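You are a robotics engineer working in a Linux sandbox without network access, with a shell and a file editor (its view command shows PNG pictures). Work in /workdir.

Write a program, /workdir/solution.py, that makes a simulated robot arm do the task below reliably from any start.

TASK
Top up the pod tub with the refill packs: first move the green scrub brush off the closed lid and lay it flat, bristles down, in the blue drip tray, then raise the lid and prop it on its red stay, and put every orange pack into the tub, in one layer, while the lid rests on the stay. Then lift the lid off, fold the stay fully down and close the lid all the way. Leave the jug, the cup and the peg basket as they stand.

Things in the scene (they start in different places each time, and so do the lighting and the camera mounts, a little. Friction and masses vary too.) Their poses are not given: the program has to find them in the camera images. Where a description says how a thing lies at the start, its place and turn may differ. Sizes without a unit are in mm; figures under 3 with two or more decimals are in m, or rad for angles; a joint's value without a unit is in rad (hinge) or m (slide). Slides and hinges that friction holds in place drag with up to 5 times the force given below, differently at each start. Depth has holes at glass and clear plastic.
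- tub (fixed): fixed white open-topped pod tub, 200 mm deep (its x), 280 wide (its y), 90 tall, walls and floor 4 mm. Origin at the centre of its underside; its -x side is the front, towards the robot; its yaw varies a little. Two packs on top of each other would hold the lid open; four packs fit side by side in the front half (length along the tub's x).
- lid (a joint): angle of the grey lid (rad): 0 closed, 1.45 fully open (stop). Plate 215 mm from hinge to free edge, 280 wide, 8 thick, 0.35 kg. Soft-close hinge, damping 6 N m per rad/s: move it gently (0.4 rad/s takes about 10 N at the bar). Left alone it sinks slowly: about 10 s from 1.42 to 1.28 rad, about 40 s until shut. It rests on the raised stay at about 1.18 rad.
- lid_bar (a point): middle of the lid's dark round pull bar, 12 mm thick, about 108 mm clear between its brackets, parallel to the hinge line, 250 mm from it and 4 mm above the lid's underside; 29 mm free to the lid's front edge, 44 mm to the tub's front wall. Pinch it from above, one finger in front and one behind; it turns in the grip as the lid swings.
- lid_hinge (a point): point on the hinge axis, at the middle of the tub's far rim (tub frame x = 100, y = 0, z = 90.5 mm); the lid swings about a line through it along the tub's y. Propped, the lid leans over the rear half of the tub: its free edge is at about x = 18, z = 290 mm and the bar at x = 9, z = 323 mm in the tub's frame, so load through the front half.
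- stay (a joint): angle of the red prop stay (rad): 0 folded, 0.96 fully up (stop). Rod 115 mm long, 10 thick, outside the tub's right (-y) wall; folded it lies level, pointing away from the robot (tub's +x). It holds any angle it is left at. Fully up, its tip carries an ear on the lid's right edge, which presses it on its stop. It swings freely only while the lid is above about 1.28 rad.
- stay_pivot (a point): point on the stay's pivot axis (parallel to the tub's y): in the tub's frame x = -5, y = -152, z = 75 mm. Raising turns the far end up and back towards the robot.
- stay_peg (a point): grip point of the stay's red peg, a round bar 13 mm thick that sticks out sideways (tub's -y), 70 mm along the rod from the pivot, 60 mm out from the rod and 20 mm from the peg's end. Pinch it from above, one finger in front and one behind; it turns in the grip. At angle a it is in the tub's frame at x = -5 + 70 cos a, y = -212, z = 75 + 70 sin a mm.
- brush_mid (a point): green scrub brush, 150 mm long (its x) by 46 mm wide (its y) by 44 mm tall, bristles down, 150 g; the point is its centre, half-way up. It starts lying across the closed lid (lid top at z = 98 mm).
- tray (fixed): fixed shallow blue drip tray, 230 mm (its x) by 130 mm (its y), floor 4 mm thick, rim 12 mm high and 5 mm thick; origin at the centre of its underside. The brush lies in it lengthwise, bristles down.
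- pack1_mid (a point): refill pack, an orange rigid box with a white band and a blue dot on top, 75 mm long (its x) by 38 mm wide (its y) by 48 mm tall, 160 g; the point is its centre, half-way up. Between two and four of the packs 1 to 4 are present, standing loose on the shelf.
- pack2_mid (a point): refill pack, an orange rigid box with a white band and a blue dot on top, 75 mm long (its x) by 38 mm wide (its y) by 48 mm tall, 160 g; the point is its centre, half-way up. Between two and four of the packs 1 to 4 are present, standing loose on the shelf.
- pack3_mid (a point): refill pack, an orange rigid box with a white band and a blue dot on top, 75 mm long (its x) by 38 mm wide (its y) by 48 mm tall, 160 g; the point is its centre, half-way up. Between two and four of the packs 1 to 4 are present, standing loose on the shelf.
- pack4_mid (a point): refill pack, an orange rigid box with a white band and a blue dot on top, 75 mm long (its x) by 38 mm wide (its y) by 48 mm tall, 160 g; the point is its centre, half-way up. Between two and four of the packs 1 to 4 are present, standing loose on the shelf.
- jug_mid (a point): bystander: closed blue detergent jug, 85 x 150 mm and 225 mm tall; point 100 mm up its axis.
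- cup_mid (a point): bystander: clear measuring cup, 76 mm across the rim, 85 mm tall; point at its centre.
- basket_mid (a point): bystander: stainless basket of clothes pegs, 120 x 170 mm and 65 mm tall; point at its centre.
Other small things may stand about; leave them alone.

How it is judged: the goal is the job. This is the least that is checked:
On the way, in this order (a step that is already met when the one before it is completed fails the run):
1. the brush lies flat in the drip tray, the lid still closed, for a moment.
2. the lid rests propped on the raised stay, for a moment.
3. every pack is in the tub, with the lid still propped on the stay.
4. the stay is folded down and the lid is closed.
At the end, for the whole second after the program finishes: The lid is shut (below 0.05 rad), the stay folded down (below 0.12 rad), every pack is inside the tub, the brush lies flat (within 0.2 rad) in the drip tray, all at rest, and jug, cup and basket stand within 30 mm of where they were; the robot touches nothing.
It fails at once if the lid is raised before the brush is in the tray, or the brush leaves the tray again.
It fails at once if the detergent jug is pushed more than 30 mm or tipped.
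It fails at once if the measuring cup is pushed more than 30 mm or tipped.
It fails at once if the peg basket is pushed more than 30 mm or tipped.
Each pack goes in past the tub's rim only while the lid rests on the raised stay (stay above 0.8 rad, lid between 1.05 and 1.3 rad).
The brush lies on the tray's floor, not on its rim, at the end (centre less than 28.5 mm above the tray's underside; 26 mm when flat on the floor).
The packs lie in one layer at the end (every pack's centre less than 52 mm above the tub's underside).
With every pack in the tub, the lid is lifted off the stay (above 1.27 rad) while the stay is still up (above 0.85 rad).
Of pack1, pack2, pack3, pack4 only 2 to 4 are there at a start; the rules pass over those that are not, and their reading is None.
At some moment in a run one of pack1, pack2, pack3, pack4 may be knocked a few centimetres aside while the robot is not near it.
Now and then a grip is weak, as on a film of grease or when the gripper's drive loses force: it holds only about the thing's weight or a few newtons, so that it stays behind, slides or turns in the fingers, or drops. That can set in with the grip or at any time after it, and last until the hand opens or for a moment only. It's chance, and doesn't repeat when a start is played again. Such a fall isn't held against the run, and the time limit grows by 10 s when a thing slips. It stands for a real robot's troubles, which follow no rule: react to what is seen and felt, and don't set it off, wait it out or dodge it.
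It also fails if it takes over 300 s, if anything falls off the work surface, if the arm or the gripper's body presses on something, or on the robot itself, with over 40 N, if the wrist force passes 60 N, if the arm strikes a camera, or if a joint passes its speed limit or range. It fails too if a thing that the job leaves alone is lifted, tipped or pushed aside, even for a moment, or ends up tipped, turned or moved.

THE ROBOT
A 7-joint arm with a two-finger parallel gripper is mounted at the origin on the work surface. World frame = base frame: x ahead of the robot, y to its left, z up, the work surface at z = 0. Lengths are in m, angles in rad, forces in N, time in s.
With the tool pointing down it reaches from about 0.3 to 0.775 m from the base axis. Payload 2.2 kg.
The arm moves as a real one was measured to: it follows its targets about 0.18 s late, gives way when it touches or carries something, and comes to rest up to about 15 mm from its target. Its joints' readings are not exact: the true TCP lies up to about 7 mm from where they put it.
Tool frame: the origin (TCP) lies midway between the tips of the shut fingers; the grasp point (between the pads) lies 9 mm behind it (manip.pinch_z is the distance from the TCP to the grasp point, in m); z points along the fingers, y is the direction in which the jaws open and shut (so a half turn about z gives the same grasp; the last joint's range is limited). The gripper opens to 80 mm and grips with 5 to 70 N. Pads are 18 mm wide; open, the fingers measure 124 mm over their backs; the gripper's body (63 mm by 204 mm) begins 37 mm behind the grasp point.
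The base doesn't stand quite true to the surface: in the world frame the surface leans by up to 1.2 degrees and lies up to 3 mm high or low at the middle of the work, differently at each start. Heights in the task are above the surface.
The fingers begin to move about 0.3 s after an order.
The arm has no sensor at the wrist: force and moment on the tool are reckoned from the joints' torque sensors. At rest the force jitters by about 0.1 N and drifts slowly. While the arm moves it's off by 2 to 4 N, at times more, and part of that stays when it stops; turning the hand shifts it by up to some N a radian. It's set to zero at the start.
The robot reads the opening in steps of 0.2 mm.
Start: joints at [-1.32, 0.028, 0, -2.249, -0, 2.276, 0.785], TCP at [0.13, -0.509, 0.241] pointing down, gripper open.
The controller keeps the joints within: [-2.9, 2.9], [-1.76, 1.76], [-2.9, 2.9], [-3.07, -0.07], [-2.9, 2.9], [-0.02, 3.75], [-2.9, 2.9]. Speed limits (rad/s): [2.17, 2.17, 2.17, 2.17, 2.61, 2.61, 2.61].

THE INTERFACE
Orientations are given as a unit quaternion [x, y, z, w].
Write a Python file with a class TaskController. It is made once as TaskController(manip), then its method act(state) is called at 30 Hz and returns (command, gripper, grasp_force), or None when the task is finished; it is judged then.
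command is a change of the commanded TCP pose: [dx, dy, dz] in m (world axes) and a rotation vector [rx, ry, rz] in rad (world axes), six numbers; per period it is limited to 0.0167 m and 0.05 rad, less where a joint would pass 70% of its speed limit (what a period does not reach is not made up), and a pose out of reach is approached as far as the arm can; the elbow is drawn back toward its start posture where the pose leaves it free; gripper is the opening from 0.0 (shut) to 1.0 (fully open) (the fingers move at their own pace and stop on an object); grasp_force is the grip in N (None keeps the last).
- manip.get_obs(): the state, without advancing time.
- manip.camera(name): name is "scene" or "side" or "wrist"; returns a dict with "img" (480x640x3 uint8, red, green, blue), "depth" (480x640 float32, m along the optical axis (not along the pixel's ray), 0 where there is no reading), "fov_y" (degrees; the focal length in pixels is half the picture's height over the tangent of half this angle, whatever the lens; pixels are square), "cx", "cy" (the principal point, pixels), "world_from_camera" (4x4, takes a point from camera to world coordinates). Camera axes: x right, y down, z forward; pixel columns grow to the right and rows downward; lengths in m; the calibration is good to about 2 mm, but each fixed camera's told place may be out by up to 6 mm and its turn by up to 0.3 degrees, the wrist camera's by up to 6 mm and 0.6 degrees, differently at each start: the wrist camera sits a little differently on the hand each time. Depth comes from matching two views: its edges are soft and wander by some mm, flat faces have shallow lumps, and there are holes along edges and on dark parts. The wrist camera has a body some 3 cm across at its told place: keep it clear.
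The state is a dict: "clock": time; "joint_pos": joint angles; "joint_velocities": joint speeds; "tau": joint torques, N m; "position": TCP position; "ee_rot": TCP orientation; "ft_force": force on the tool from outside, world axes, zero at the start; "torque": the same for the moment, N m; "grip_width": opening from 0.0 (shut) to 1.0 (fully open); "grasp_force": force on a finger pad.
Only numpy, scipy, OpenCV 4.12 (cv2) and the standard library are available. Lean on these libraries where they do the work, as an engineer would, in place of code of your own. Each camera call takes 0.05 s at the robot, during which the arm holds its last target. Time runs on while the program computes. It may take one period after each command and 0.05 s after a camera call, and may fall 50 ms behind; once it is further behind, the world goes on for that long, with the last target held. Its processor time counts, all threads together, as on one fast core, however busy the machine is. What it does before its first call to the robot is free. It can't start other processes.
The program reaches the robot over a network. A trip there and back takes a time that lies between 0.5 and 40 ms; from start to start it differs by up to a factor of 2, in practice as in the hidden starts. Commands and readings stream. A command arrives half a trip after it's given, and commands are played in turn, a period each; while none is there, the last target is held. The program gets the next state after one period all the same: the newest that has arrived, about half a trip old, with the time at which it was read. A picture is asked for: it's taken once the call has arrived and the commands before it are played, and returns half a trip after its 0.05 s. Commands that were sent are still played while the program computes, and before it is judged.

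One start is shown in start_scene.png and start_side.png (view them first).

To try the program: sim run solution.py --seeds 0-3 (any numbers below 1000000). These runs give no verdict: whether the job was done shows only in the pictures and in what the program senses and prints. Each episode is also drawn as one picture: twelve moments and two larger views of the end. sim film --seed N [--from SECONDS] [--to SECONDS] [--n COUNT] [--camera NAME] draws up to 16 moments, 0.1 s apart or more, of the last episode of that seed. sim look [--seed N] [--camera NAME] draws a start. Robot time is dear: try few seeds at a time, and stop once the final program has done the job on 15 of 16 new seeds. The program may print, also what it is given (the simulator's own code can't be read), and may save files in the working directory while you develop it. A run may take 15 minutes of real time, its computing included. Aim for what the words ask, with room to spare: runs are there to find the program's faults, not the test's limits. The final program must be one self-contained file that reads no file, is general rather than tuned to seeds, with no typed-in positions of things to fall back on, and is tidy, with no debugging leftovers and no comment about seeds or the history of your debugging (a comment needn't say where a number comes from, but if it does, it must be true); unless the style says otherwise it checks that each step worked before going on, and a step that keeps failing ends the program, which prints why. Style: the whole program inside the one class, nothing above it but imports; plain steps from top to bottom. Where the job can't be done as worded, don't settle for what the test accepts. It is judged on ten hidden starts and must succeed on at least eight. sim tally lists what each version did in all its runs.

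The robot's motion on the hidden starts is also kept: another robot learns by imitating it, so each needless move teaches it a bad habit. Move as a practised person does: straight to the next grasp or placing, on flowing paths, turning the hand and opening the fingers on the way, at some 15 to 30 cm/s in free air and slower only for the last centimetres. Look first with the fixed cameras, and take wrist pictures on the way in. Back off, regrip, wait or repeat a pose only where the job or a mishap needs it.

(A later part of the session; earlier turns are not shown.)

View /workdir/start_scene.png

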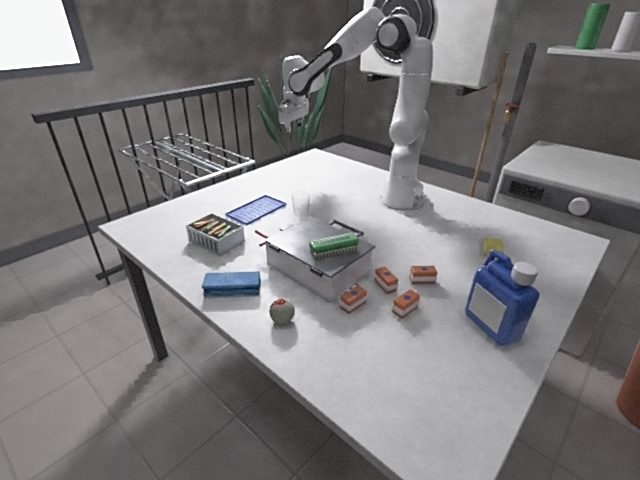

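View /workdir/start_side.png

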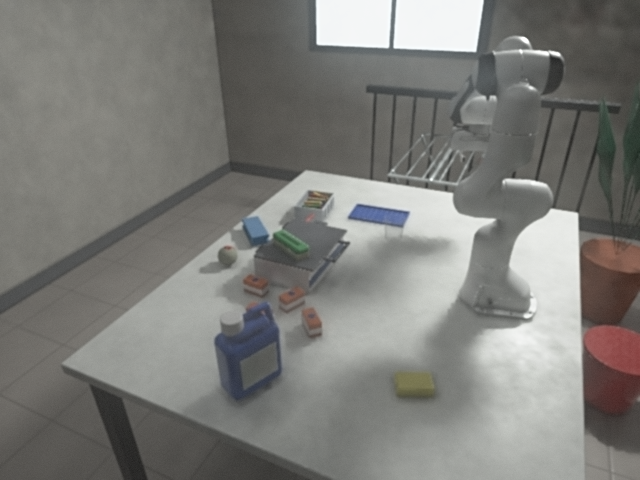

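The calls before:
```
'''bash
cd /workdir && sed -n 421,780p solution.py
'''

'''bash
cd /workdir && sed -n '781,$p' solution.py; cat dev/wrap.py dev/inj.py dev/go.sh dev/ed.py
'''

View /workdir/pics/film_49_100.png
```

```text
    def back_off(self, distance, upright=False):
        self.trimming = True
        pose = self.raised(self.goal, distance) if upright else self.backed(self.goal, distance)
        return (yield from self.follow([pose], self.BRISK))

    def recover(self, why, opening):
        """After a mishap: let go, get clear and look afresh."""
        print(f"{self.clock:.1f} s: {why}; looking again.")
        if self.opening == 0:
            self.trimming, self.opening = False, opening
            self.held, self.held_width = None, 0.0
            yield from self.pause(0.35 + (opening - self.width) / 0.12)
        yield from self.back_off(max(0.04, 0.15 - self.goal[2]), upright=True)
        yield from self.settle(0.01)
        self.look()

    def slipped(self):
        return self.held_width > 0 and not self.held_width - 0.005 < self.width < self.held_width + 0.008

    # ------------------------------------------------------------------ choosing grasps and places

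    def choose(self, options, margin, last_resort=()):
        """Of (cost, pose, box to take) in order of cost, the first with room round it, or else the roomiest."""
        best, most, obstacles = None, -np.inf, {}
        for group in (options, last_resort):
            for count, (_, pose, box) in enumerate(group, 1):
                if id(box) not in obstacles:
                    obstacles[id(box)] = self.obstacles(pose[None], box)
                way_in = np.array([(self.backed if box else self.lifted_out)(pose, up) for up in (0, 0.03, 0.06, 0.09)])
                room = self.clearance(way_in[:1], obstacles[id(box)])[0]
                if room > most + 0.001:
                    room = min(room, (self.clearance(way_in[1:], obstacles[id(box)]) - (0, 0, 0.008)).min())
                if room >= margin:
                    return pose, box
                if room > most + 0.001:
                    best, most = (pose, box), room
                if count % 50 == 0:
                    yield
            if most > 0.001:
                break
        if most < -0.005:
            raise RuntimeError("there is no room for the hand")
        return best

    def span(self, box, grasp):
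        """The box's size between the jaws."""
        return box[1][1] if abs(np.sin(grasp[3] - self.heading(box[0]))) < 0.7 else box[1][0]

    def yaws_for(self, box, stretch=False):
        """The yaws with the jaws across a box that the last joint can reach."""
        azimuth = np.arctan2(box[1, 3], box[0, 3])
        yaws = self.heading(box) + np.pi * np.arange(-2, 3)
        return [yaw for yaw in yaws if -1.7 - 0.25 * stretch < yaw - azimuth < 3.25 + 0.3 * stretch]

    def brush_grasps(self, brush, preferred):
        box = (brush, self.BRUSH)
        for cost, yaw, pitch, roll in sorted(
                (0.1 * abs(yaw - preferred) + abs(pitch) + abs(roll), yaw, pitch, roll) for yaw, pitch, roll in
                itertools.product(self.yaws_for(brush, True), (0, -0.25, 0.25), (0, -0.2, 0.2, -0.4, 0.4))):
            yield cost, np.r_[brush[:3, 3] - (0, 0, 0.02), yaw, pitch, roll], box

    def pack_grasps(self, pack, earlier=None):
        """Grasps across the top of a pack. Tilted ones get the hand's body past the tub, the lid or the jug."""
        (top, size), options = pack, []
        distance, tub_yaw = np.linalg.norm(top[:2, 3] - self.tub[:2, 3]), self.heading(self.tub)
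        for yaw, pitch, roll, shift in itertools.product(
                self.yaws_for(top, earlier is not None), self.LEAN + np.array([0, -0.15, 0.15, -0.3, 0.3]),
                (0, -0.14, 0.14, -0.27, 0.27, -0.4, 0.4), (0, -0.011, 0.011) if size[0] > 0.06 else (0,)):
            cost = 2 * abs(pitch - self.LEAN) + 1.5 * abs(roll) + 35 * abs(shift)
            if earlier is None:
                cost += distance + 0.1 * abs(yaw - tub_yaw - np.pi) + 0.09 * abs(yaw - self.goal[3])
            else:
                cost += 3 * (abs(yaw - earlier[3]) + abs(pitch - earlier[4]) + abs(roll - earlier[5]))
            options.append((cost, yaw, pitch, roll, shift))
        for cost, yaw, pitch, roll, shift in sorted(options):
            tip = top[:3, 3] + (shift * np.cos(yaw), shift * np.sin(yaw), -0.014 - 0.012 * abs(roll))
            yield cost, np.r_[tip, yaw, pitch, roll], pack

    def end_grasps(self, packs, earlier=None):
        """Grasps end to end, for a pack that stands too close beside something tall."""
        for pitch, pack in itertools.product((0, 0.2, -0.2, 0.4, -0.4, -0.55, -0.7), packs):
            for yaw in self.yaws_for(pack[0] @ self.frame(yaw=np.pi / 2), earlier is not None):
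                if earlier is None or abs(yaw - earlier[3]) < 1 and abs(pitch) >= abs(earlier[4]):
                    yield abs(pitch), self.backed(np.r_[pack[0][:3, 3] - (0, 0, 0.008), yaw, pitch, 0], -0.009), pack

    def standing(self, point, yaw, pitch, roll):
        """The hand's pose that stands what it holds on a point."""
        pose = np.array([0, 0, 0, yaw, pitch, roll], float)
        corners = self.held_corners(pose)
        pose[:3] = point - np.r_[corners[4:, :2].mean(0), corners[:, 2].min()]
        return pose

    def held_corners(self, pose):
        in_hand, size = self.held
        corners = [(x, y, z) for z in (0, -1) for x in (-0.5, 0.5) for y in (-0.5, 0.5)] * size
        return self.apply(self.hand_frame(pose) @ in_hand, corners)

    def tray_places(self):
        """Places in the tray: its middle, or a little aside and rolled where the tub or the cup is near."""
        tray, next_yaw = self.tray(), self.heading(self.tub) - np.pi / 2
        for cost, yaw, roll, x, y in sorted(
                (0.1 * abs(yaw - self.goal[3]) + 0.1 * abs(yaw - next_yaw) + 2 * abs(roll) + 12 * np.hypot(x, y),
                 yaw, roll, x, y) for yaw, roll, x, y in itertools.product(
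                    self.yaws_for(tray), (0, -0.14, 0.14, -0.27, 0.27), (0, -0.016, 0.016), (0, -0.016, 0.016))):
            yield cost, self.standing(self.apply(tray, (x, y, 0.0035)), yaw, self.goal[4], roll), None

    def tub_places(self):
        """Places in the tub, the next lane of the front half first.

        The hand's body is almost as wide as the tub, so towards the side walls it is rolled to stay above
        the rim. The places further back serve when a dropped pack blocks the lanes.
        """
        lanes = self.LANES[int(np.clip(self.pack_count, 2, 4))]
        taken = [self.within(self.tub, top[:3, 3])[1] for top, _ in self.stowed]
        lane = next((y for y in lanes if all(abs(y - other) > 0.03 for other in taken)), 0.0)
        sides = [(45 * abs(shift), lane + shift) for shift in np.linspace(-0.012, 0.012, 7)]
        sides += [(1.5 + 8 * abs(y - lane), y) for y in np.linspace(-0.096, 0.096, 13)]
        rows = ((0, -0.043, self.LEAN), (0.15, -0.035, self.LEAN), (0.25, -0.04, 0.17), (0.5, -0.028, 0.22),
                (2, 0.0, 0.32), (2.5, 0.042, 0.42))
        askew = self.held[0][2, 1]
        for cost, x, y, pitch, roll, gap in sorted(
                (row_cost + side_cost + abs(roll + askew) + 0.2 * abs(roll) + 100 * gap, x, y, pitch, roll, gap)
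                for (row_cost, x, pitch), (side_cost, y), roll, gap in
                itertools.product(rows, sides, (-0.28, -0.21, -0.1, 0, 0.1, 0.21, 0.28), (0, 0.005, 0.014))
                if roll * y < 0.0001 and abs(roll) * 0.3 < abs(y) + 0.001):
            point = self.apply(self.tub, (x, y, 0.0035 + gap))
            yield cost, self.standing(point, self.heading(self.tub) + np.pi, pitch, roll), None

    def pinch(self, point, lean=0.0, deeper=0.0):
        """The pose that pinches a bar lying along the tub's y, with the wrist camera to the tub's right."""
        return self.backed(np.r_[point, self.heading(self.tub) - np.pi / 2, 0, lean], -self.manip.pinch_z - deeper)

    def bar_at(self, angle):
        return self.apply(self.lid_frame(angle), (-0.25, 0, 0.004))

    def peg_at(self, angle):
        return self.apply(self.tub, (-0.005 + 0.07 * np.cos(angle), -0.212, 0.075 + 0.07 * np.sin(angle)))

    def lid_frame(self, angle):
        hinge = self.frame(0.1, 0, 0.0905)
        hinge[:3, :3] = Rotation.from_euler("y", angle).as_matrix()
        return self.tub @ hinge

    def tray(self):
        return self.frame(*self.tub[:3, 3]) @ self.tray_offset

    def over_tray(self, brush):
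        x, y, z = self.within(self.tray(), brush[:3, 3])
        return abs(x) < 0.08 and abs(y) < 0.055 and z < 0.065

    def in_tub(self, pack):
        x, y, z = self.within(self.tub, pack[0][:3, 3])
        return abs(x) < 0.09 and abs(y) < 0.13 and z - pack[1][2] / 2 < 0.048

    # ------------------------------------------------------------------ keeping clear

    @staticmethod
    def lattice(xs, ys, zs):
        return np.stack(np.meshgrid(xs, ys, zs), axis=-1).reshape(-1, 3)

    def obstacles(self, poses, but=None):
        """Balls (x, y, z, radius) on all that stands near some poses, but for one box."""
        xs, ys, heights = np.linspace(-0.098, 0.098, 21), np.linspace(-0.138, 0.138, 29), (0.03, 0.06, 0.088)
        walls = np.vstack([self.lattice(xs, (-0.138, 0.138), heights), self.lattice((-0.098, 0.098), ys, heights)])
        lid = np.vstack([self.lattice(np.linspace(-0.211, -0.004, 13), np.linspace(-0.136, 0.136, 15), 0.004),
                         self.lattice((-0.25, -0.23), np.linspace(-0.06, 0.06, 9), 0.004),
                         self.lattice(np.linspace(-0.13, -0.08, 5), -0.157, 0.004)])
        rod = np.array([np.cos(self.stay), 0, np.sin(self.stay)])
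        stay = np.vstack([np.outer(np.linspace(0, 0.115, 10), rod),
                          0.07 * rod + self.lattice(0, np.linspace(-0.075, 0, 7), 0)]) + (-0.005, -0.152, 0.075)
        parts = [(self.apply(self.tub, walls), 0.002), (self.apply(self.lid_frame(self.lid), lid), 0.005),
                 (self.apply(self.tub, stay), 0.006), (self.bystanders + self.tub[:3, 3], 0.008)]
        for box in self.loose + self.stowed:
            if box is not but:
                top = self.lattice(np.linspace(-0.5, 0.5, 6), (-0.5, 0, 0.5), (0, -0.5)) * box[1]
                parts.append((self.apply(box[0], top), 0.0))
        balls = np.vstack([np.c_[points, np.full(len(points), radius)] for points, radius in parts])
        near = ((balls[:, :2] > poses[:, :2].min(0) - 0.24) & (balls[:, :2] < poses[:, :2].max(0) + 0.24)).all(1)
        return balls[near & (balls[:, 2] > poses[:, 2].min() - 0.07)].astype(np.float32)

    def clearance(self, poses, balls):
        """For each pose, the least distance from the balls to the hand, the wrist and what is held."""
        if len(balls) == 0:
            return np.ones(len(poses))
        turns = Rotation.from_euler("ZYX", poses[:, 3:]).as_matrix().astype(np.float32)
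        points = balls[:, :3] - poses[:, None, :3].astype(np.float32)
        x, y, z = np.ascontiguousarray((points @ turns).transpose(2, 0, 1))

        def box(*sides):
            gaps = [np.abs(along - middle) - half for along, middle, half in sides]
            outside = np.sqrt(sum(np.maximum(gap, 0) ** 2 for gap in gaps))
            return outside + np.minimum(np.maximum(np.maximum(gaps[0], gaps[1]), gaps[2]), 0)

        jaw = np.abs(y) - float(self.held_width or self.opening) / 2
        gaps = [box((x, 0, 0.0315), (y, 0, 0.102), (z, 0.092, 0.046)),
                box((x, 0, 0.01), (jaw, 0.007, 0.007), (z, 0.007, 0.007)),
                box((x, 0, 0.01), (jaw, 0.0095, 0.0095), (z, 0.018, 0.004)),
                box((x, 0, 0.01), (jaw, 0.0125, 0.0125), (z, 0.034, 0.012)),
                np.sqrt((x - 0.075) ** 2 + (y + 0.018) ** 2 + (z - 0.091) ** 2) - 0.024,
                np.sqrt(x ** 2 + y ** 2 + (z - np.clip(z, 0.16, 0.26)) ** 2) - 0.048]
        # The wrist's housing lies towards the base, and the forearm bulges to its left.
        left = np.cross(turns[:, :, 2], poses[:, :3] * (1, 1, 0))
        left /= np.linalg.norm(left, axis=1, keepdims=True)
        wrist = 0.219 * turns[:, :, 2] + 0.088 * np.cross(turns[:, :, 2], left)
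        for centre, radius in ((wrist, 0.06), (wrist + 0.08 * left, 0.055)):
            away = points - centre[:, None].astype(np.float32)
            gaps.append(np.sqrt(np.einsum("ijk,ijk->ij", away, away)) - radius)
        if self.held:
            in_hand, size = self.held
            u, v, w = self.within(in_hand, np.stack([x, y, z], axis=-1)).transpose(2, 0, 1)
            gaps.append(box((u, 0, size[0] / 2 + 0.007), (v, 0, size[1] / 2), (w, -size[2] / 2, size[2] / 2)))
        return (np.min(gaps, axis=0) - balls[:, 3]).min(1)

    def travel(self, end):
        """Go through free air on the quickest curve that keeps clear, bowed up or towards the base as needed."""
        start, share = self.goal.copy(), np.linspace(0, 1, 19)[:, None]
        top, turning, routes = max(start[2], end[2]), self.turn_times(np.array([start, end]))[0], []
        for along, height, back in itertools.product(
                (0.5, 0, 1), ((start[2] + end[2]) / 2, top, top + 0.06, top + 0.14, top + 0.26),
                (0, 0.08, 0.16, 0.26, 0.38)):
            bend = np.r_[start[:2] + along * (end[:2] - start[:2]), height] - back * self.tub[:3, 0]
            line = (1 - share) ** 2 * start[:3] + 2 * share * (1 - share) * bend + share ** 2 * end[:3]
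            gone = np.r_[0, np.cumsum(np.linalg.norm(np.diff(line, axis=0), axis=1) + 1e-9)]
            if np.hypot(line[:, 0], line[:, 1]).min() < min(0.33, np.hypot(*start[:2]), np.hypot(*end[:2])) - 0.001:
                continue
            for first, last in ((0, 1), (0, 0.65), (0.2, 1), (0.15, 0.75))[:4 if turning > 0.3 else 1]:
                turned = np.clip((gone[:, None] / gone[-1] - first) / (last - first), 0, 1)
                moving = gone[-1] / self.FAST
                seconds = moving + max(0, turning - moving * (last - first))
                routes.append((seconds + 0.5 * moving, np.c_[line, start[3:] + turned * (end[3:] - start[3:])]))
        routes.sort(key=lambda route: route[0])
        balls = self.obstacles(np.array([start, end, (start + end) / 2 - (0.15, 0, 0, 0, 0, 0)]))
        ends = self.clearance(np.array([start, end]), balls) - 0.003
        wanted = np.minimum(0.022, np.minimum(ends[0] + 0.08 * share[:, 0], ends[1] + 0.08 * (1 - share[:, 0])))
        best, most, worst = None, -np.inf, 9
        for count, (_, route) in enumerate(routes, 1):
            # The spot where the last route came closest is tried first.
            if count == 1 or self.clearance(route[worst:worst + 1], balls)[0] - wanted[worst] > most:
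                spare = self.clearance(route, balls) - wanted
                worst = int(np.argmin(spare))
                if spare[worst] > most:
                    best, most = route, spare[worst]
            if most >= 0:
                break
            if count % 40 == 0:
                yield
        if most < -0.02:
            raise RuntimeError("there is no free way for the hand")
        return (yield from self.follow(best[1:], self.FAST, ease=True))

    # ------------------------------------------------------------------ moving the arm

    def follow(self, path, speed, stop=None, ease=False):
        """Lead the goal along a path; the arm trails it, so one path flows into the next. False if cut short."""
        path = np.vstack([self.goal, path])
        lengths = np.linalg.norm(np.diff(path[:, :3], axis=0), axis=1)
        to_go = lengths.sum() - np.cumsum(lengths) + lengths / 2
        speeds = np.minimum(speed, 0.14 + 2.5 * to_go) if ease else speed
        seconds = np.maximum(lengths / speeds, self.turn_times(path))
        times = np.r_[0, np.cumsum(seconds + 1e-6)]
        for now in np.linspace(0, times[-1], max(1, round(times[-1] / self.PERIOD)) + 1)[1:]:
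            self.goal = np.array([np.interp(now, times, column) for column in path.T])
            yield
            if self.slipped() or (stop and stop()):
                return False
        return True

    def turn_times(self, path):
        """The time each leg's turn needs. The last joint also has to undo the arm's swing about its base."""
        yaw, pitch, roll = np.diff(path[:, 3:], axis=0).T
        last_joint = yaw - np.diff(np.arctan2(path[:, 1], path[:, 0]))
        return np.maximum(np.maximum(np.abs(yaw), 0.93 * np.abs(last_joint)) / self.TURN_RATE,
                          np.hypot(pitch, roll) / self.TILT_RATE)

    def settle(self, tolerance, stop=None):
        for _ in range(36):
            if np.linalg.norm(self.pose[:3] - self.goal[:3]) < tolerance or self.slipped() or (stop and stop()):
                return
            yield

    def pause(self, seconds):
        for _ in range(round(seconds / self.PERIOD)):
            yield

    def halt(self):
        """Take the goal back to where the hand is."""
        self.goal = self.pose.copy()
        self.recent[:] = self.goal
        self.smooth = self.goal.copy()

    def start_servo(self, state):
        self.target = np.zeros(6)
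        self.goal = self.measure(state)
        self.target, self.smooth, self.expected = self.goal.copy(), self.goal.copy(), self.goal.copy()
        self.recent = np.tile(self.goal, (len(self.SMOOTHING), 1))
        self.clock, self.sent = state["clock"], [(-np.inf, self.goal.copy())]
        self.trim, self.trimming = np.zeros(6), True
        self.lead, self.senses = np.zeros(6), np.zeros(7)

    def measure(self, state):
        hand = self.level[:3, :3] @ Rotation.from_quat(state["ee_rot"]).as_matrix() * (1, -1, -1)
        angles = Rotation.from_matrix(hand).as_euler("ZYX")
        angles[0] += 2 * np.pi * round((self.target[3] - angles[0]) / (2 * np.pi))
        return np.r_[self.apply(self.level, state["position"]), angles]

    def sense(self, state):
        """Read the arm, and learn its offset from where a delay and a lag alone would have put it."""
        self.pose = self.measure(state)
        self.force, self.joints = np.array(state["ft_force"]), state["joint_pos"]
        self.width, self.pad_force = 0.08 * state["grip_width"], state["grasp_force"]
        self.sent = self.sent[-15:] + [(state["clock"] - self.PERIOD, self.target - self.lead)]
        tick = self.PERIOD / 4
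        for moment in np.arange(self.clock + tick / 2, state["clock"], tick) - self.ARM_DELAY:
            played = next((pose for time, pose in reversed(self.sent) if time <= moment), self.sent[0][1])
            self.expected = self.expected + (played - self.expected) * (1 - np.exp(-tick / self.ARM_LAG))
        self.clock = state["clock"]
        if self.trimming:
            self.trim += 0.17 * (self.pose - self.expected - self.trim)
        if np.linalg.norm(self.force) > 48:
            raise RuntimeError("the hand is pressing on something")

    def jacobian(self):
        """The change of the hand's pose per turn of each joint."""
        link, axes, origins = np.eye(4), [], []
        for (a, d, twist), angle in zip(self.LINKS, self.joints):
            c, s, flat = np.cos(angle), np.sin(angle), 1 - abs(twist)
            link = link @ [[c, -s, 0, a], [s * flat, c * flat, -twist, -twist * d],
                           [s * twist, c * twist, flat, flat * d], [0, 0, 0, 1]]
            axes.append(link[:3, 2])
            origins.append(link[:3, 3])
        tcp = origins[-1] + self.TOOL_LENGTH * axes[-1]
        angle_axes = np.c_[(0, 0, 1), self.frame(yaw=self.pose[3])[:3, 1], self.hand_frame(self.pose)[:3, 0]]
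        return np.vstack([np.cross(axes, tcp - origins).T, np.linalg.solve(angle_axes, np.transpose(axes))])

    def command(self):
        """Smooth the goal, make up for uneven lag and dead bands, and step to that target within the limits."""
        self.recent = np.vstack([self.recent[1:], self.goal])
        smooth, jacobian = self.SMOOTHING @ self.recent, self.jacobian()
        inverse = np.linalg.pinv(jacobian)
        motion, outward = smooth - self.smooth, np.r_[smooth[:2] / np.hypot(*smooth[:2]), 0, 0, 0, 0]
        self.senses = np.clip(self.senses + inverse @ motion / 0.003, -1, 1)
        self.lead = jacobian @ (self.DEAD_BANDS * self.senses) + self.REACH_LAG * (motion @ outward) / self.PERIOD * outward
        step = smooth + self.lead - self.trim - self.target
        step /= max(1, np.linalg.norm(step[:3]) / 0.015, np.linalg.norm(step[3:]) / 0.048,
                    np.abs(inverse @ step / self.JOINT_SPEEDS).max() / (0.62 * self.PERIOD))
        before = Rotation.from_euler("ZYX", self.target[3:])
        self.smooth, self.target = smooth, self.target + step
        turn = (Rotation.from_euler("ZYX", self.target[3:]) * before.inv()).as_rotvec()
        return np.r_[step[:3] @ self.level[:3, :3], turn @ self.level[:3, :3]]

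    # ------------------------------------------------------------------ frames and poses

    @staticmethod
    def frame(x=0.0, y=0.0, z=0.0, yaw=0.0):
        c, s = np.cos(yaw), np.sin(yaw)
        return np.array([[c, -s, 0, x], [s, c, 0, y], [0, 0, 1, z], [0, 0, 0, 1.0]])

    @staticmethod
    def apply(frame, points):
        return np.asarray(points) @ frame[:3, :3].T + frame[:3, 3]
```

```text

    @staticmethod
    def within(frame, points):
        return (np.asarray(points) - frame[:3, 3]) @ frame[:3, :3]

    @staticmethod
    def heading(frame):
        return np.arctan2(frame[1, 0], frame[0, 0])

    def hand_frame(self, pose):
        frame = self.frame(*pose[:4])
        frame[:3, :3] = frame[:3, :3] @ cv2.Rodrigues(np.array([0, pose[4], 0]))[0] @ cv2.Rodrigues(np.array([pose[5], 0, 0]))[0]
        return frame

    @staticmethod
    def raised(pose, height):
        return pose + (0, 0, height, 0, 0, 0)

    def backed(self, pose, distance):
        return np.r_[self.apply(self.hand_frame(pose), (0, 0, distance)), pose[3:]]

    def lifted_out(self, pose, height):
        """Above a place: straight up, or slanting with a hand that leans further than usual."""
        slant = height * np.tan(max(pose[4] - 0.22, 0))
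        return pose + (slant * np.cos(pose[3]), slant * np.sin(pose[3]), height, 0, 0, 0)

    # ------------------------------------------------------------------ cameras

    def look(self):
        self.views = [self.fixed_view(name, self.manip.camera(name)) for name in ("scene", "side")]

    def fixed_view(self, name, shot):
        """A fixed camera's picture, shifted so that the tub in it stands where the tub is known to be."""
        shift = self.frame(*(self.tub[:3, 3] - self.tub_seen[name][:3]))
        return self.unpack(shot, shift @ self.levels[name] @ shot["world_from_camera"], 1)

    def wrist_view(self):
        shot = self.manip.camera("wrist")
        return self.unpack(shot, self.level @ shot["world_from_camera"] @ self.frame(*self.mount_error), 2)

    @staticmethod
    def unpack(shot, pose, step):
        focal = 240 / np.tan(np.radians(shot["fov_y"]) / 2) / step
        cx, cy = shot["cx"] / step, shot["cy"] / step
        depth = shot["depth"][::step, ::step].astype(np.float32)
        depth[depth <= 0] = np.nan
        across = ((np.arange(depth.shape[1]) - cx) / focal).astype(np.float32)
        down = ((np.arange(depth.shape[0])[:, None] - cy) / focal).astype(np.float32)
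        points = cv2.transform(cv2.merge([across * depth, down * depth, depth]), pose[:3])
        hsv = cv2.cvtColor(cv2.blur(shot["img"], (3, 3))[::step, ::step], cv2.COLOR_RGB2HSV)
        return {"points": points, "hsv": hsv, "pose": pose, "lens": (focal, cx, cy)}

    def calibrate_wrist(self, state):
        """The wrist camera's true offset from its told place, from where it sees the open fingers' tips."""
        shot = self.manip.camera("wrist")
        tool = self.frame(*state["position"])
        tool[:3, :3] = Rotation.from_quat(state["ee_rot"]).as_matrix()
        camera = np.linalg.inv(tool) @ shot["world_from_camera"]
        points = self.unpack(shot, camera, 1)["points"][(shot["depth"] > 0) & (shot["depth"] < 0.15)]
        tips = []
        for side, share in ((1, 70), (-1, 85)):
            finger = points[side * points[:, 1] > 0]
            if len(finger) < 200:
                return np.zeros(3)
            face = finger[finger[:, 0] > np.percentile(finger[:, 0], share) - 0.002]
            end = np.percentile(face[:, 2], 99)
            tip = face[face[:, 2] > end - 0.008]
            tips.append((np.median(tip[:, 0]), side * np.percentile(side * tip[:, 1], 2), end))
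        seen = np.array([tips[0][0], (tips[0][1] + tips[1][1]) / 2, tips[0][2]])
        # A finger's side is 8.6 mm off its middle, and depth loses the last 3 mm of its tip.
        return np.clip((0.0086, 0, -0.003) - seen, -0.008, 0.008) @ camera[:3, :3]

    def find_surface(self, shot):
        """The work surface as (a, b, c) of z = a x + b y + c."""
        points = self.unpack(shot, shot["world_from_camera"], 6)["points"].reshape(-1, 3).astype(float)
        points = points[(np.abs(points[:, 2]) < 0.035) & (np.hypot(points[:, 0] - 0.45, points[:, 1]) < 0.55)]
        rows, keep = np.c_[points[:, :2], np.ones(len(points))], np.ones(len(points), bool)
        for band in (0.012, 0.007, 0.005, 0.004):
            plane = np.linalg.lstsq(rows[keep], points[keep, 2], rcond=None)[0]
            keep = np.abs(rows @ plane - points[:, 2]) < band
        return plane

    def levelling(self, plane):
        frame = self.frame(z=-plane[2])
        frame[:3, :3] = Rotation.from_rotvec([-plane[1], plane[0], 0]).as_matrix()
        return frame

    def coloured(self, view, colour):
        hue, saturation, value = cv2.split(view["hsv"])
        low, high, least = self.COLOURS[colour]
        band = (hue >= low) & (hue <= high) if low < high else (hue >= low) | (hue <= high)
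        return band & (saturation > least) & (value > 30)

    def gather(self, views, low, high, colour=None):
        """The points within the arm's range between two heights, of one colour if it is named."""
        found = []
        for view in views:
            points = view["points"][self.coloured(view, colour)] if colour else view["points"].reshape(-1, 3)
            points = points[(points[:, 2] > low) & (points[:, 2] < high)]
            radius = np.hypot(points[:, 0], points[:, 1])
            found.append(points[(radius > 0.2) & (radius < 0.9) & (points[:, 0] > 0.05)])
        return np.concatenate(found).astype(float)

    @staticmethod
    def blobs(points, least):
        """Groups of at least so many points that hang together as seen from above, the largest first."""
        if len(points) == 0:
            return []
        cells = tuple(((points[:, :2] - points[:, :2].min(0)) / 0.01).astype(int).T)
        image = np.zeros((cells[0].max() + 1, cells[1].max() + 1), np.uint8)
        image[cells] = 1
        labels = cv2.connectedComponents(image)[1][cells]
        sizes = np.bincount(labels)
        return [points[labels == label] for label in np.argsort(-sizes) if sizes[label] >= least]

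    def project(self, view, image, frame, half, cell):
        """An image of the view's size, redrawn on a square of a frame's xy plane."""
        focal, cx, cy = view["lens"]
        plane = (np.linalg.inv(view["pose"]) @ frame)[:3, [0, 1, 3]] @ [[cell, 0, -half], [0, cell, -half], [0, 0, 1]]
        side = int(2 * half / cell) + 1
        return cv2.warpPerspective(image.astype(np.float32), [[focal, 0, cx], [0, focal, cy], [0, 0, 1]] @ plane,
                                   (side, side), flags=cv2.INTER_LINEAR | cv2.WARP_INVERSE_MAP)

    def fit_outline(self, views, guess, outline, reach, turn, cell, band, colour=None):
        """Shift and turn a level outline until surface at its height lies inside it and none around it.

        Returns its frame and a score that is 1 for a whole, clean outline in every view.
        """
        outline, probes = np.array(outline, float), []
        for (x, y, length, width), out in itertools.product(outline, cell * np.array([-4, -1.5, 1.5, 4])):
            a, b, spacing = length / 2 + out, width / 2 + out, max(4 * cell, (length + width) / 24)
            if min(a, b) > 0:
                probes += [self.lattice(np.linspace(-a, a, int(2 * a / spacing) + 2), (-b, b), 0)[:, :2] + (x, y),
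                           self.lattice((-a, a), np.linspace(-b, b, int(2 * b / spacing) + 2), 0)[:, :2] + (x, y)]
        probes = np.vstack(probes)
        inside = (np.abs(probes[:, None] - outline[:, :2]) < outline[:, 2:] / 2).all(2).any(1)
        weights = np.where(inside, 0.5 / inside.sum(), -0.5 / (~inside).sum()) / len(views)
        half, chart = np.linalg.norm(probes, axis=1).max() + reach, 0
        for view in views:
            above = view["points"][..., 2] - np.float32(guess[2, 3])
            there = np.abs(above) < band
            if colour:
                there &= self.coloured(view, colour)
            chart = chart + self.project(view, there.astype(np.int8) - ((above < band) & ~there), guess, half, cell)
        chart = cv2.GaussianBlur(chart, (0, 0), 1.3)
        best, step = np.zeros(3), 3 * cell
        yaw_step = min(0.26, 1.3 * step / (half - reach))
        shifts, yaws = int(reach / step), int(np.ceil(turn / yaw_step))
        for _ in range(4):
            tries = best + self.lattice(*[np.arange(-n, n + 1) for n in (shifts, shifts, yaws)]) * (step, step, yaw_step)
            x, y, yaw = tries.T.astype(np.float32)[:, :, None]
            px, py = probes.T.astype(np.float32)
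            u, v = x + np.cos(yaw) * px - np.sin(yaw) * py, y + np.sin(yaw) * px + np.cos(yaw) * py
            scores = cv2.remap(chart, (u + float(half)) / cell, (v + float(half)) / cell, cv2.INTER_LINEAR) @ weights
            scores -= 0.3 * np.hypot(tries[:, 0], tries[:, 1])
            best, score = tries[np.argmax(scores)], scores.max()
            step, yaw_step, shifts, yaws = step / 2.5, yaw_step / 2.5, 2, 2
        return guess @ self.frame(best[0], best[1], 0, best[2]), score

    # ------------------------------------------------------------------ finding things

    def find_tub(self, views):
        """The tub's (x, y, z, yaw) as each fixed camera sees it: roughly by its lid, then by its walls."""
        tops = self.blobs(self.gather(views.values(), 0.088, 0.108), 500)
        if not tops:
            raise RuntimeError("the tub isn't in sight")
        guess = self.frame(*np.median(tops[0][:, :2], axis=0), 0.098)
        lid, _ = self.fit_outline(list(views.values()), guess, self.LID_OUTLINE[:1], 0.07, 0.5, 0.004, 0.01)

        def off_walls(pose, points):
            return (np.abs(self.within(self.frame(*pose[:2], 0, pose[2]), points)[:, :2]) - (0.1, 0.14)).max(1)

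        rough, seen = np.array([*lid[:2, 3], self.heading(lid)]), {}
        for name, view in views.items():
            points = self.gather([view], 0.025, 0.07)
            points = points[np.abs(off_walls(rough, points)) < 0.022]
            x, y, yaw = least_squares(lambda pose: np.r_[off_walls(pose, points), 0.3 * (pose - rough)], rough,
                                      loss="cauchy", f_scale=0.004).x
            seen[name] = np.array([x, y, 0, yaw])
        return seen

    def refine_tub(self, view):
        """Correct the tub's frame by a wrist picture of the closed lid."""
        points = self.within(self.tub, self.gather([view], 0.085, 0.111))
        points = points[(np.abs(points[:, :2]) < (0.1, 0.125)).all(1)]
        if len(points) > 500:
            top = self.tub @ self.frame(z=np.median(points[:, 2]))
            lid, score = self.fit_outline([view], top, self.LID_OUTLINE, 0.024, 0.05, 0.0015, 0.012)
            if score > 0.15:
                self.tub = lid @ self.frame(z=-0.098)

    def find_tray(self, views):
        """The tray's frame, its place counted from the tub's so that it shares the tub's corrections."""
        fits = [self.fit_outline(views, self.frame(*np.median(blob[:, :2], axis=0), 0.008), self.TRAY_OUTLINE,
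                                 0.075, np.pi / 2, 0.004, 0.016, "blue")
                for blob in self.blobs(self.gather(views, -0.01, 0.016, "blue"), 80)[:3]]
        tray, score = max(fits, key=lambda fit: fit[1], default=(None, 0))
        if score < 0.1:
            raise RuntimeError("the tray isn't in sight")
        return self.frame(*(tray[:2, 3] - self.tub[:2, 3]), 0, (self.heading(tray) + np.pi / 2) % np.pi - np.pi / 2)

    def find_brush(self, views, earlier=None):
        """The frame of the brush's green back. Where an end is out of sight, an earlier frame fills in."""
        blobs = [blob for blob in self.blobs(self.gather(views, 0.015, 0.2, "green"), 60)
                 if np.ptp(blob[:, :2], axis=0).max() > 0.05]
        if not blobs:
            raise RuntimeError("the brush isn't in sight")
        back = blobs[0][blobs[0][:, 2] > np.median(blobs[0][:, 2]) - 0.025]
        cells = np.unique((back[:, :2] / 0.003).round(), axis=0) * 0.003
        dx, dy = cv2.fitLine(cells.astype(np.float32), cv2.DIST_L2, 0, 0.01, 0.01).ravel()[:2]
        brush = self.frame(yaw=np.arctan2(dy, dx))
        local = self.within(brush, back)
        low, high = np.percentile(local[:, :2], (1, 99), axis=0)
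        middle = (low + high) / 2
        if earlier is not None and high[0] - low[0] < 0.138:
            middle[0] = np.clip(self.within(brush, earlier[:3, 3])[0], high[0] - 0.073, low[0] + 0.073)
        central = local[np.argsort(np.linalg.norm(local[:, :2] - middle, axis=1))[:len(local) // 6]]
        return brush @ self.frame(*middle, np.median(central[:, 2]))

    def bristles_down(self, view, brush):
        top = (np.abs(self.within(brush, view["points"])) < (0.06, 0.018, 0.02)).all(2)
        return not top.any() or np.median(view["hsv"][top][:, 0]) > 45

    def brush_lies_in_tray(self, view, brush):
        local = self.within(brush, self.gather([view], -0.02, 0.1))
        back = local[(np.abs(local) < (0.06, 0.014, 0.012)).all(1)]
        ground = local[local[:, 2] < -0.03]
        if len(back) < 100 or len(ground) < 100:
            return False
        slopes = np.linalg.lstsq(np.c_[back[:, :2], np.ones(len(back))], back[:, 2], rcond=None)[0][:2]
        height = -np.median(ground[:, 2])
        return self.over_tray(brush) and self.bristles_down(view, brush) and height < 0.052 and np.hypot(*slopes) < 0.1

    def find_packs(self, views, near=None):
        """Packs as (frame, size); with a point given, only the one nearest to it."""
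        close_up = len(views) != 2
        cell, band, least = (0.0015, 0.008, 150) if len(views) == 1 else (0.003, 0.009, 40)
        orange, packs = self.gather(views, 0.026, 0.16, "orange"), []
        orange = orange[np.hypot(orange[:, 0], orange[:, 1]) < 0.8]
        for _ in range(10):
            blobs = self.blobs(orange, least)
            if near is not None:
                blobs = sorted((blob for blob in blobs if np.linalg.norm(blob[:, :2] - near[:2], axis=1).min() < 0.07),
                               key=lambda blob: np.linalg.norm(blob[:, :2] - near[:2], axis=1).min())
            if not blobs:
                break
            middle = np.median(blobs[0], axis=0) if near is None else near
            seed = blobs[0][np.argmin(np.linalg.norm(blobs[0][:, :2] - middle[:2], axis=1))]
            around = blobs[0][np.linalg.norm(blobs[0][:, :2] - seed[:2], axis=1) < 0.04]
            height = np.percentile(around[:, 2], 80)
            floor = self.tub[2, 3] + 0.004 * (np.abs(self.within(self.tub, seed)[:2]) < (0.1, 0.14)).all()
            size = (self.PACK_ON_SIDE if height - floor < 0.042 else
                    self.PACK_ON_END if 0.069 < height - floor < 0.08 else self.PACK_UPRIGHT)
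            guess = self.frame(*np.median(around[:, :2], axis=0), height)
            top, score = self.fit_outline(views, guess, [(0, 0, *size[:2])], 0.028, np.pi / 2, cell, band)
            local = self.within(top, orange)
            own = (np.abs(local[:, :2]) < size[:2] / 2 + 4 * cell).all(1) & (np.abs(local[:, 2] + 0.015) < 0.03)
            face = (np.abs(local) < (size[0] / 2 - 0.004, size[1] / 2 - 0.004, band)).all(1)
            bystander = (np.linalg.norm(self.bystanders + self.tub[:3, 3] - top[:3, 3], axis=1) < 0.02).any()
            if (face.sum() > least / 2 and score > 0.12 and not bystander and not self.listed(top, packs)
                    and self.orange_share(views, top, size) > 0.35):
                packs.append((top @ self.frame(z=np.median(local[face, 2]) if close_up else 0), size))
                if near is not None:
                    break
            orange = orange[~own & (np.linalg.norm(orange - seed, axis=1) > 0.02)]
        return packs

    @staticmethod
    def listed(top, packs):
        return any(np.linalg.norm(other[:3, 3] - top[:3, 3]) < 0.033 for other, _ in packs)

    def orange_share(self, views, top, size):
        """How much of a supposed pack's top is orange, in the view that shows it best."""
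        shares = []
        for view in views:
            chart = self.project(view, self.coloured(view, "orange"), top, 0.036, 0.003)
            x, y = (size[:2] / 2 / 0.003).astype(int) - 1
            shares.append(chart[12 - y:13 + y, 12 - x:13 + x].mean())
        return max(shares)

    def stands_free(self, views, pack):
        """Tells a pack from orange pegs in the basket, which have more things at their height all round."""
        top, size = pack
        points = self.within(top, self.gather(views, top[2, 3] - 0.02, top[2, 3] + 0.012))[:, :2]
        beyond = (np.abs(points) - size[:2] / 2).max(1)
        return len(np.unique((points[(beyond > 0.01) & (beyond < 0.035)] / 0.008).round(), axis=0)) < 78

    def find_bystanders(self, views):
        """Points on all the things to leave alone, counted from the tub's place."""
        points = self.gather(views, 0.025, 0.235)
        points = points[~(np.abs(self.within(self.tub, points) - (-0.025, -0.015, 0)) < (0.165, 0.19, 1)).all(1)]
        points = points[np.linalg.norm(points - self.peg_at(0), axis=1) > 0.04]
        for top, size in self.loose:
            points = points[(np.abs(self.within(top, points)) > (size[0] / 2 + 0.025, size[1] / 2 + 0.025, 0.05)).any(1)]
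        cells, cell, counts = np.unique((points / 0.014).round(), axis=0, return_inverse=True, return_counts=True)
        means = np.c_[tuple(np.bincount(cell.ravel(), axis) / counts for axis in points.T)][counts > 1]
        parts = [means[KDTree(means).query_ball_point(means, 0.02, return_length=True) > 5]]
        # Clear plastic gives no depth: it stands where both cameras have a wide hole.
        square, holes = self.frame(0.45, 0, 0.045), 1
        for view in views:
            hole = cv2.morphologyEx(np.isnan(view["points"][..., 2]).astype(np.uint8), cv2.MORPH_OPEN, np.ones((7, 7)))
            holes = holes * self.project(view, hole, square, 0.6, 0.005)
        rows, columns = np.nonzero(holes > 0.5)
        ring = 0.038 * np.exp(1j * np.linspace(0, 2 * np.pi, 16, endpoint=False))
        for blob in self.blobs(self.apply(square, np.c_[columns, rows, np.full(len(rows), 120)] * 0.005 - 0.6), 40):
            parts += [np.c_[ring.real + blob[:, 0].mean(), ring.imag + blob[:, 1].mean(), np.full(16, z)]
                      for z in (0.04, 0.08)]
        return np.vstack(parts) - self.tub[:3, 3]

    def about_hinge(self, points):
        """Points as (distance from the hinge line, place along it, angle up from the closed lid)."""
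        x, y, z = self.within(self.lid_frame(0), points).T
        return np.hypot(x, z), y, np.arctan2(z, -x)

    def lid_angle(self, view=None):
        """The lid's angle, from its top as the scene camera sees it."""
        radius, y, angle = self.about_hinge(self.gather([view or self.views[0]], 0.08, 0.32))
        on_lid = (radius > 0.11) & (radius < 0.2) & (np.abs(y) < 0.12) & (angle > -0.1) & (angle < 1.65)
        angles = angle[on_lid] - 0.008 / radius[on_lid]
        if len(angles) < 100:
            raise RuntimeError("the lid isn't in sight")
        counts, edges = np.histogram(angles, np.arange(-0.2, 1.7, 0.04))
        return np.median(angles[np.abs(angles - edges[np.argmax(counts)] - 0.02) < 0.08])

    def bar_angle(self, view):
        """The lid's angle, from the top of its bar in a wrist picture."""
        radius, y, angle = self.about_hinge(self.gather([view], 0.08, 0.36) - (0, 0, 0.005))
        on_bar = (np.abs(radius - 0.25) < 0.012) & (np.abs(y) < 0.045) & (np.abs(angle - self.lid) < 0.25)
        return np.median(angle[on_bar]) - 0.016 if on_bar.sum() > 50 else self.lid

    def find_peg(self, view):
        """The grip point on the stay's peg and the stay's angle, from a wrist picture."""
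        points = self.within(self.tub, self.gather([view], 0.055, 0.16, "red"))
        points = points[(np.abs(points[:, 1] + 0.205) < 0.025) & (np.abs(points[:, 0] - 0.05) < 0.045)]
        if len(points) < 30:
            raise RuntimeError("the stay's peg isn't in sight")
        top = points[points[:, 2] > np.percentile(points[:, 2], 80) - 0.007]
        x, z = np.percentile(top[:, 0], (3, 97)).mean(), np.percentile(top[:, 2], 70) - 0.0055
        angle = np.clip(np.arctan2(z - 0.075, x + 0.005), 0, self.STAY_UP)
        return self.apply(self.tub, (x, -0.212, z)), angle

import pickle, inspect, time as _t
Base=TaskController
class TaskController(Base):
    def __init__(s,m):
        super().__init__(m); s.log=[]; s.pics=[]; s.peak=0
        np.set_printoptions(precision=3,suppress=True,linewidth=200)
    def act(s,st):
        try: r=super().act(st)
        except Exception:
            import traceback; print(traceback.format_exc()); r=None
        if hasattr(s,'pose'):
            s.log.append((st['clock'],s.pose,s.goal.copy(),s.trim.copy(),s.force,s.width,s.pad_force,st['joint_pos'],s.opening,s.target.copy(),s.smooth.copy()))
        if r is None:
            n='%d_%d'%(s.tub_seen['scene'][0]*1e4,s.tub_seen['scene'][1]*1e4); print('file',n)
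            pickle.dump((s.log,s.pics,s.tub,s.level,s.mount_error),open('/workdir/data/run_%s.pkl'%n,'wb'))
        return r
    def T(s,p): return np.round(1000*s.within(s.tub,p[:3]),1)
    def say(s,*a): print('%.1f'%s.clock,*a)
    def wrist_view(s):
        v=super().wrist_view(); s.pics.append((s.clock,inspect.stack(0)[1].function,v,s.tub.copy())); return v
    def refine_tub(s,v):
        a=s.tub.copy(); super().refine_tub(v); s.say('tub moved',np.round(1000*s.within(a,s.tub[:3,3]),1),'%.3f'%(s.heading(s.tub)-s.heading(a)))
    def take(s,g,*a):
        s.g=g; r=yield from super().take(g,*a)
        s.say('take',r,s.T(g),g[3:].round(2),'err',np.round(1000*(s.pose-g)[:3],1),(s.pose-g)[3:],'w %.1f'%(s.width*1e3)); return r
    def set_down(s,p,*a):
        f=s.force; r=yield from super().set_down(p,*a)
        s.say('set',r,s.T(p),p[3:].round(2),'err',np.round(1000*(s.pose-p)[:3],1),'dF',(s.force-f).round(1)); return r
    def swing(s,pa,a,b,*v):
        i=len(s.log); f=s.force; r=yield from super().swing(pa,a,b,*v)
        F=np.array([l[4] for l in s.log[i:]])-f
        s.say('swing',r,'%.3f>%.2f'%(a,b),s.T(s.pose),'trim',(s.trim[:3]*1e3).round(),'Fmax %.1f'%np.linalg.norm(F,axis=1).max(),'end',F[-1].round(1)); return r
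    def lid_angle(s,*a):
        r=super().lid_angle(*a); s.say('  lid %.3f'%r); return r
    def find_peg(s,v):
        r=super().find_peg(v); s.say('  peg',s.T(r[0]),'%.3f'%r[1]); return r
    def find_packs(s,v,near=None):
        r=super().find_packs(v,near)
        if near is not None: s.say('  packs',[(s.T(t[:3,3]).tolist(),round(float(s.heading(t)-s.heading(s.tub)),2),float(z[2])) for t,z in r],'near',s.T(near))
        return r

Base2=TaskController
class TaskController(Base2):
    def act(s,st):
        r=super().act(st)
        if r is None: return r
        if not hasattr(s,'done'): s.done=set(); s.until=0
        p=s.T(s.pose); w=s.held_width
        for n,c in INJ(s,p,w).items():
            if c and n not in s.done: s.done.add(n); s.until=s.clock+.3; s.w0=s.width; s.say('INJECT',n,p)
        if s.clock<s.until: return r[0],min(1,(s.w0+.012)/.08),r[2]
        return r
def INJ(s,p,w):
    bar=.009<w<.012; peg=.012<w<.014; pack=.03<w<.044 and s.lid>1
    return dict(brush=s.lid==0 and w>.044 and p[1]<-200, baropen=bar and s.stay<.5 and not s.stowed and p[2]>150, peg=peg and not s.stowed and p[2]>75,
        packtub=pack and p[1]<90 and len(s.stowed)==1, packout=pack and not s.stowed and p[2]>60, barclose=bar and len(s.stowed)>0 and s.stay<.5 and p[2]<270)
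cd /workdir; cat solution.py dev/wrap.py > dev/run.py; sim run dev/run.py --seeds $1
s=open('/workdir/solution.py').read()
def r(a,b,n=1):
    global s
    assert s.count(a)==n,(s.count(a),a)
    s=s.replace(a,b)
def between(a,b,new):
    global s
    i=s.index(a); j=s.index(b,i); s=s[:i]+new+s[j:]
def save(): open('/workdir/solution.py','w').write(s)
```

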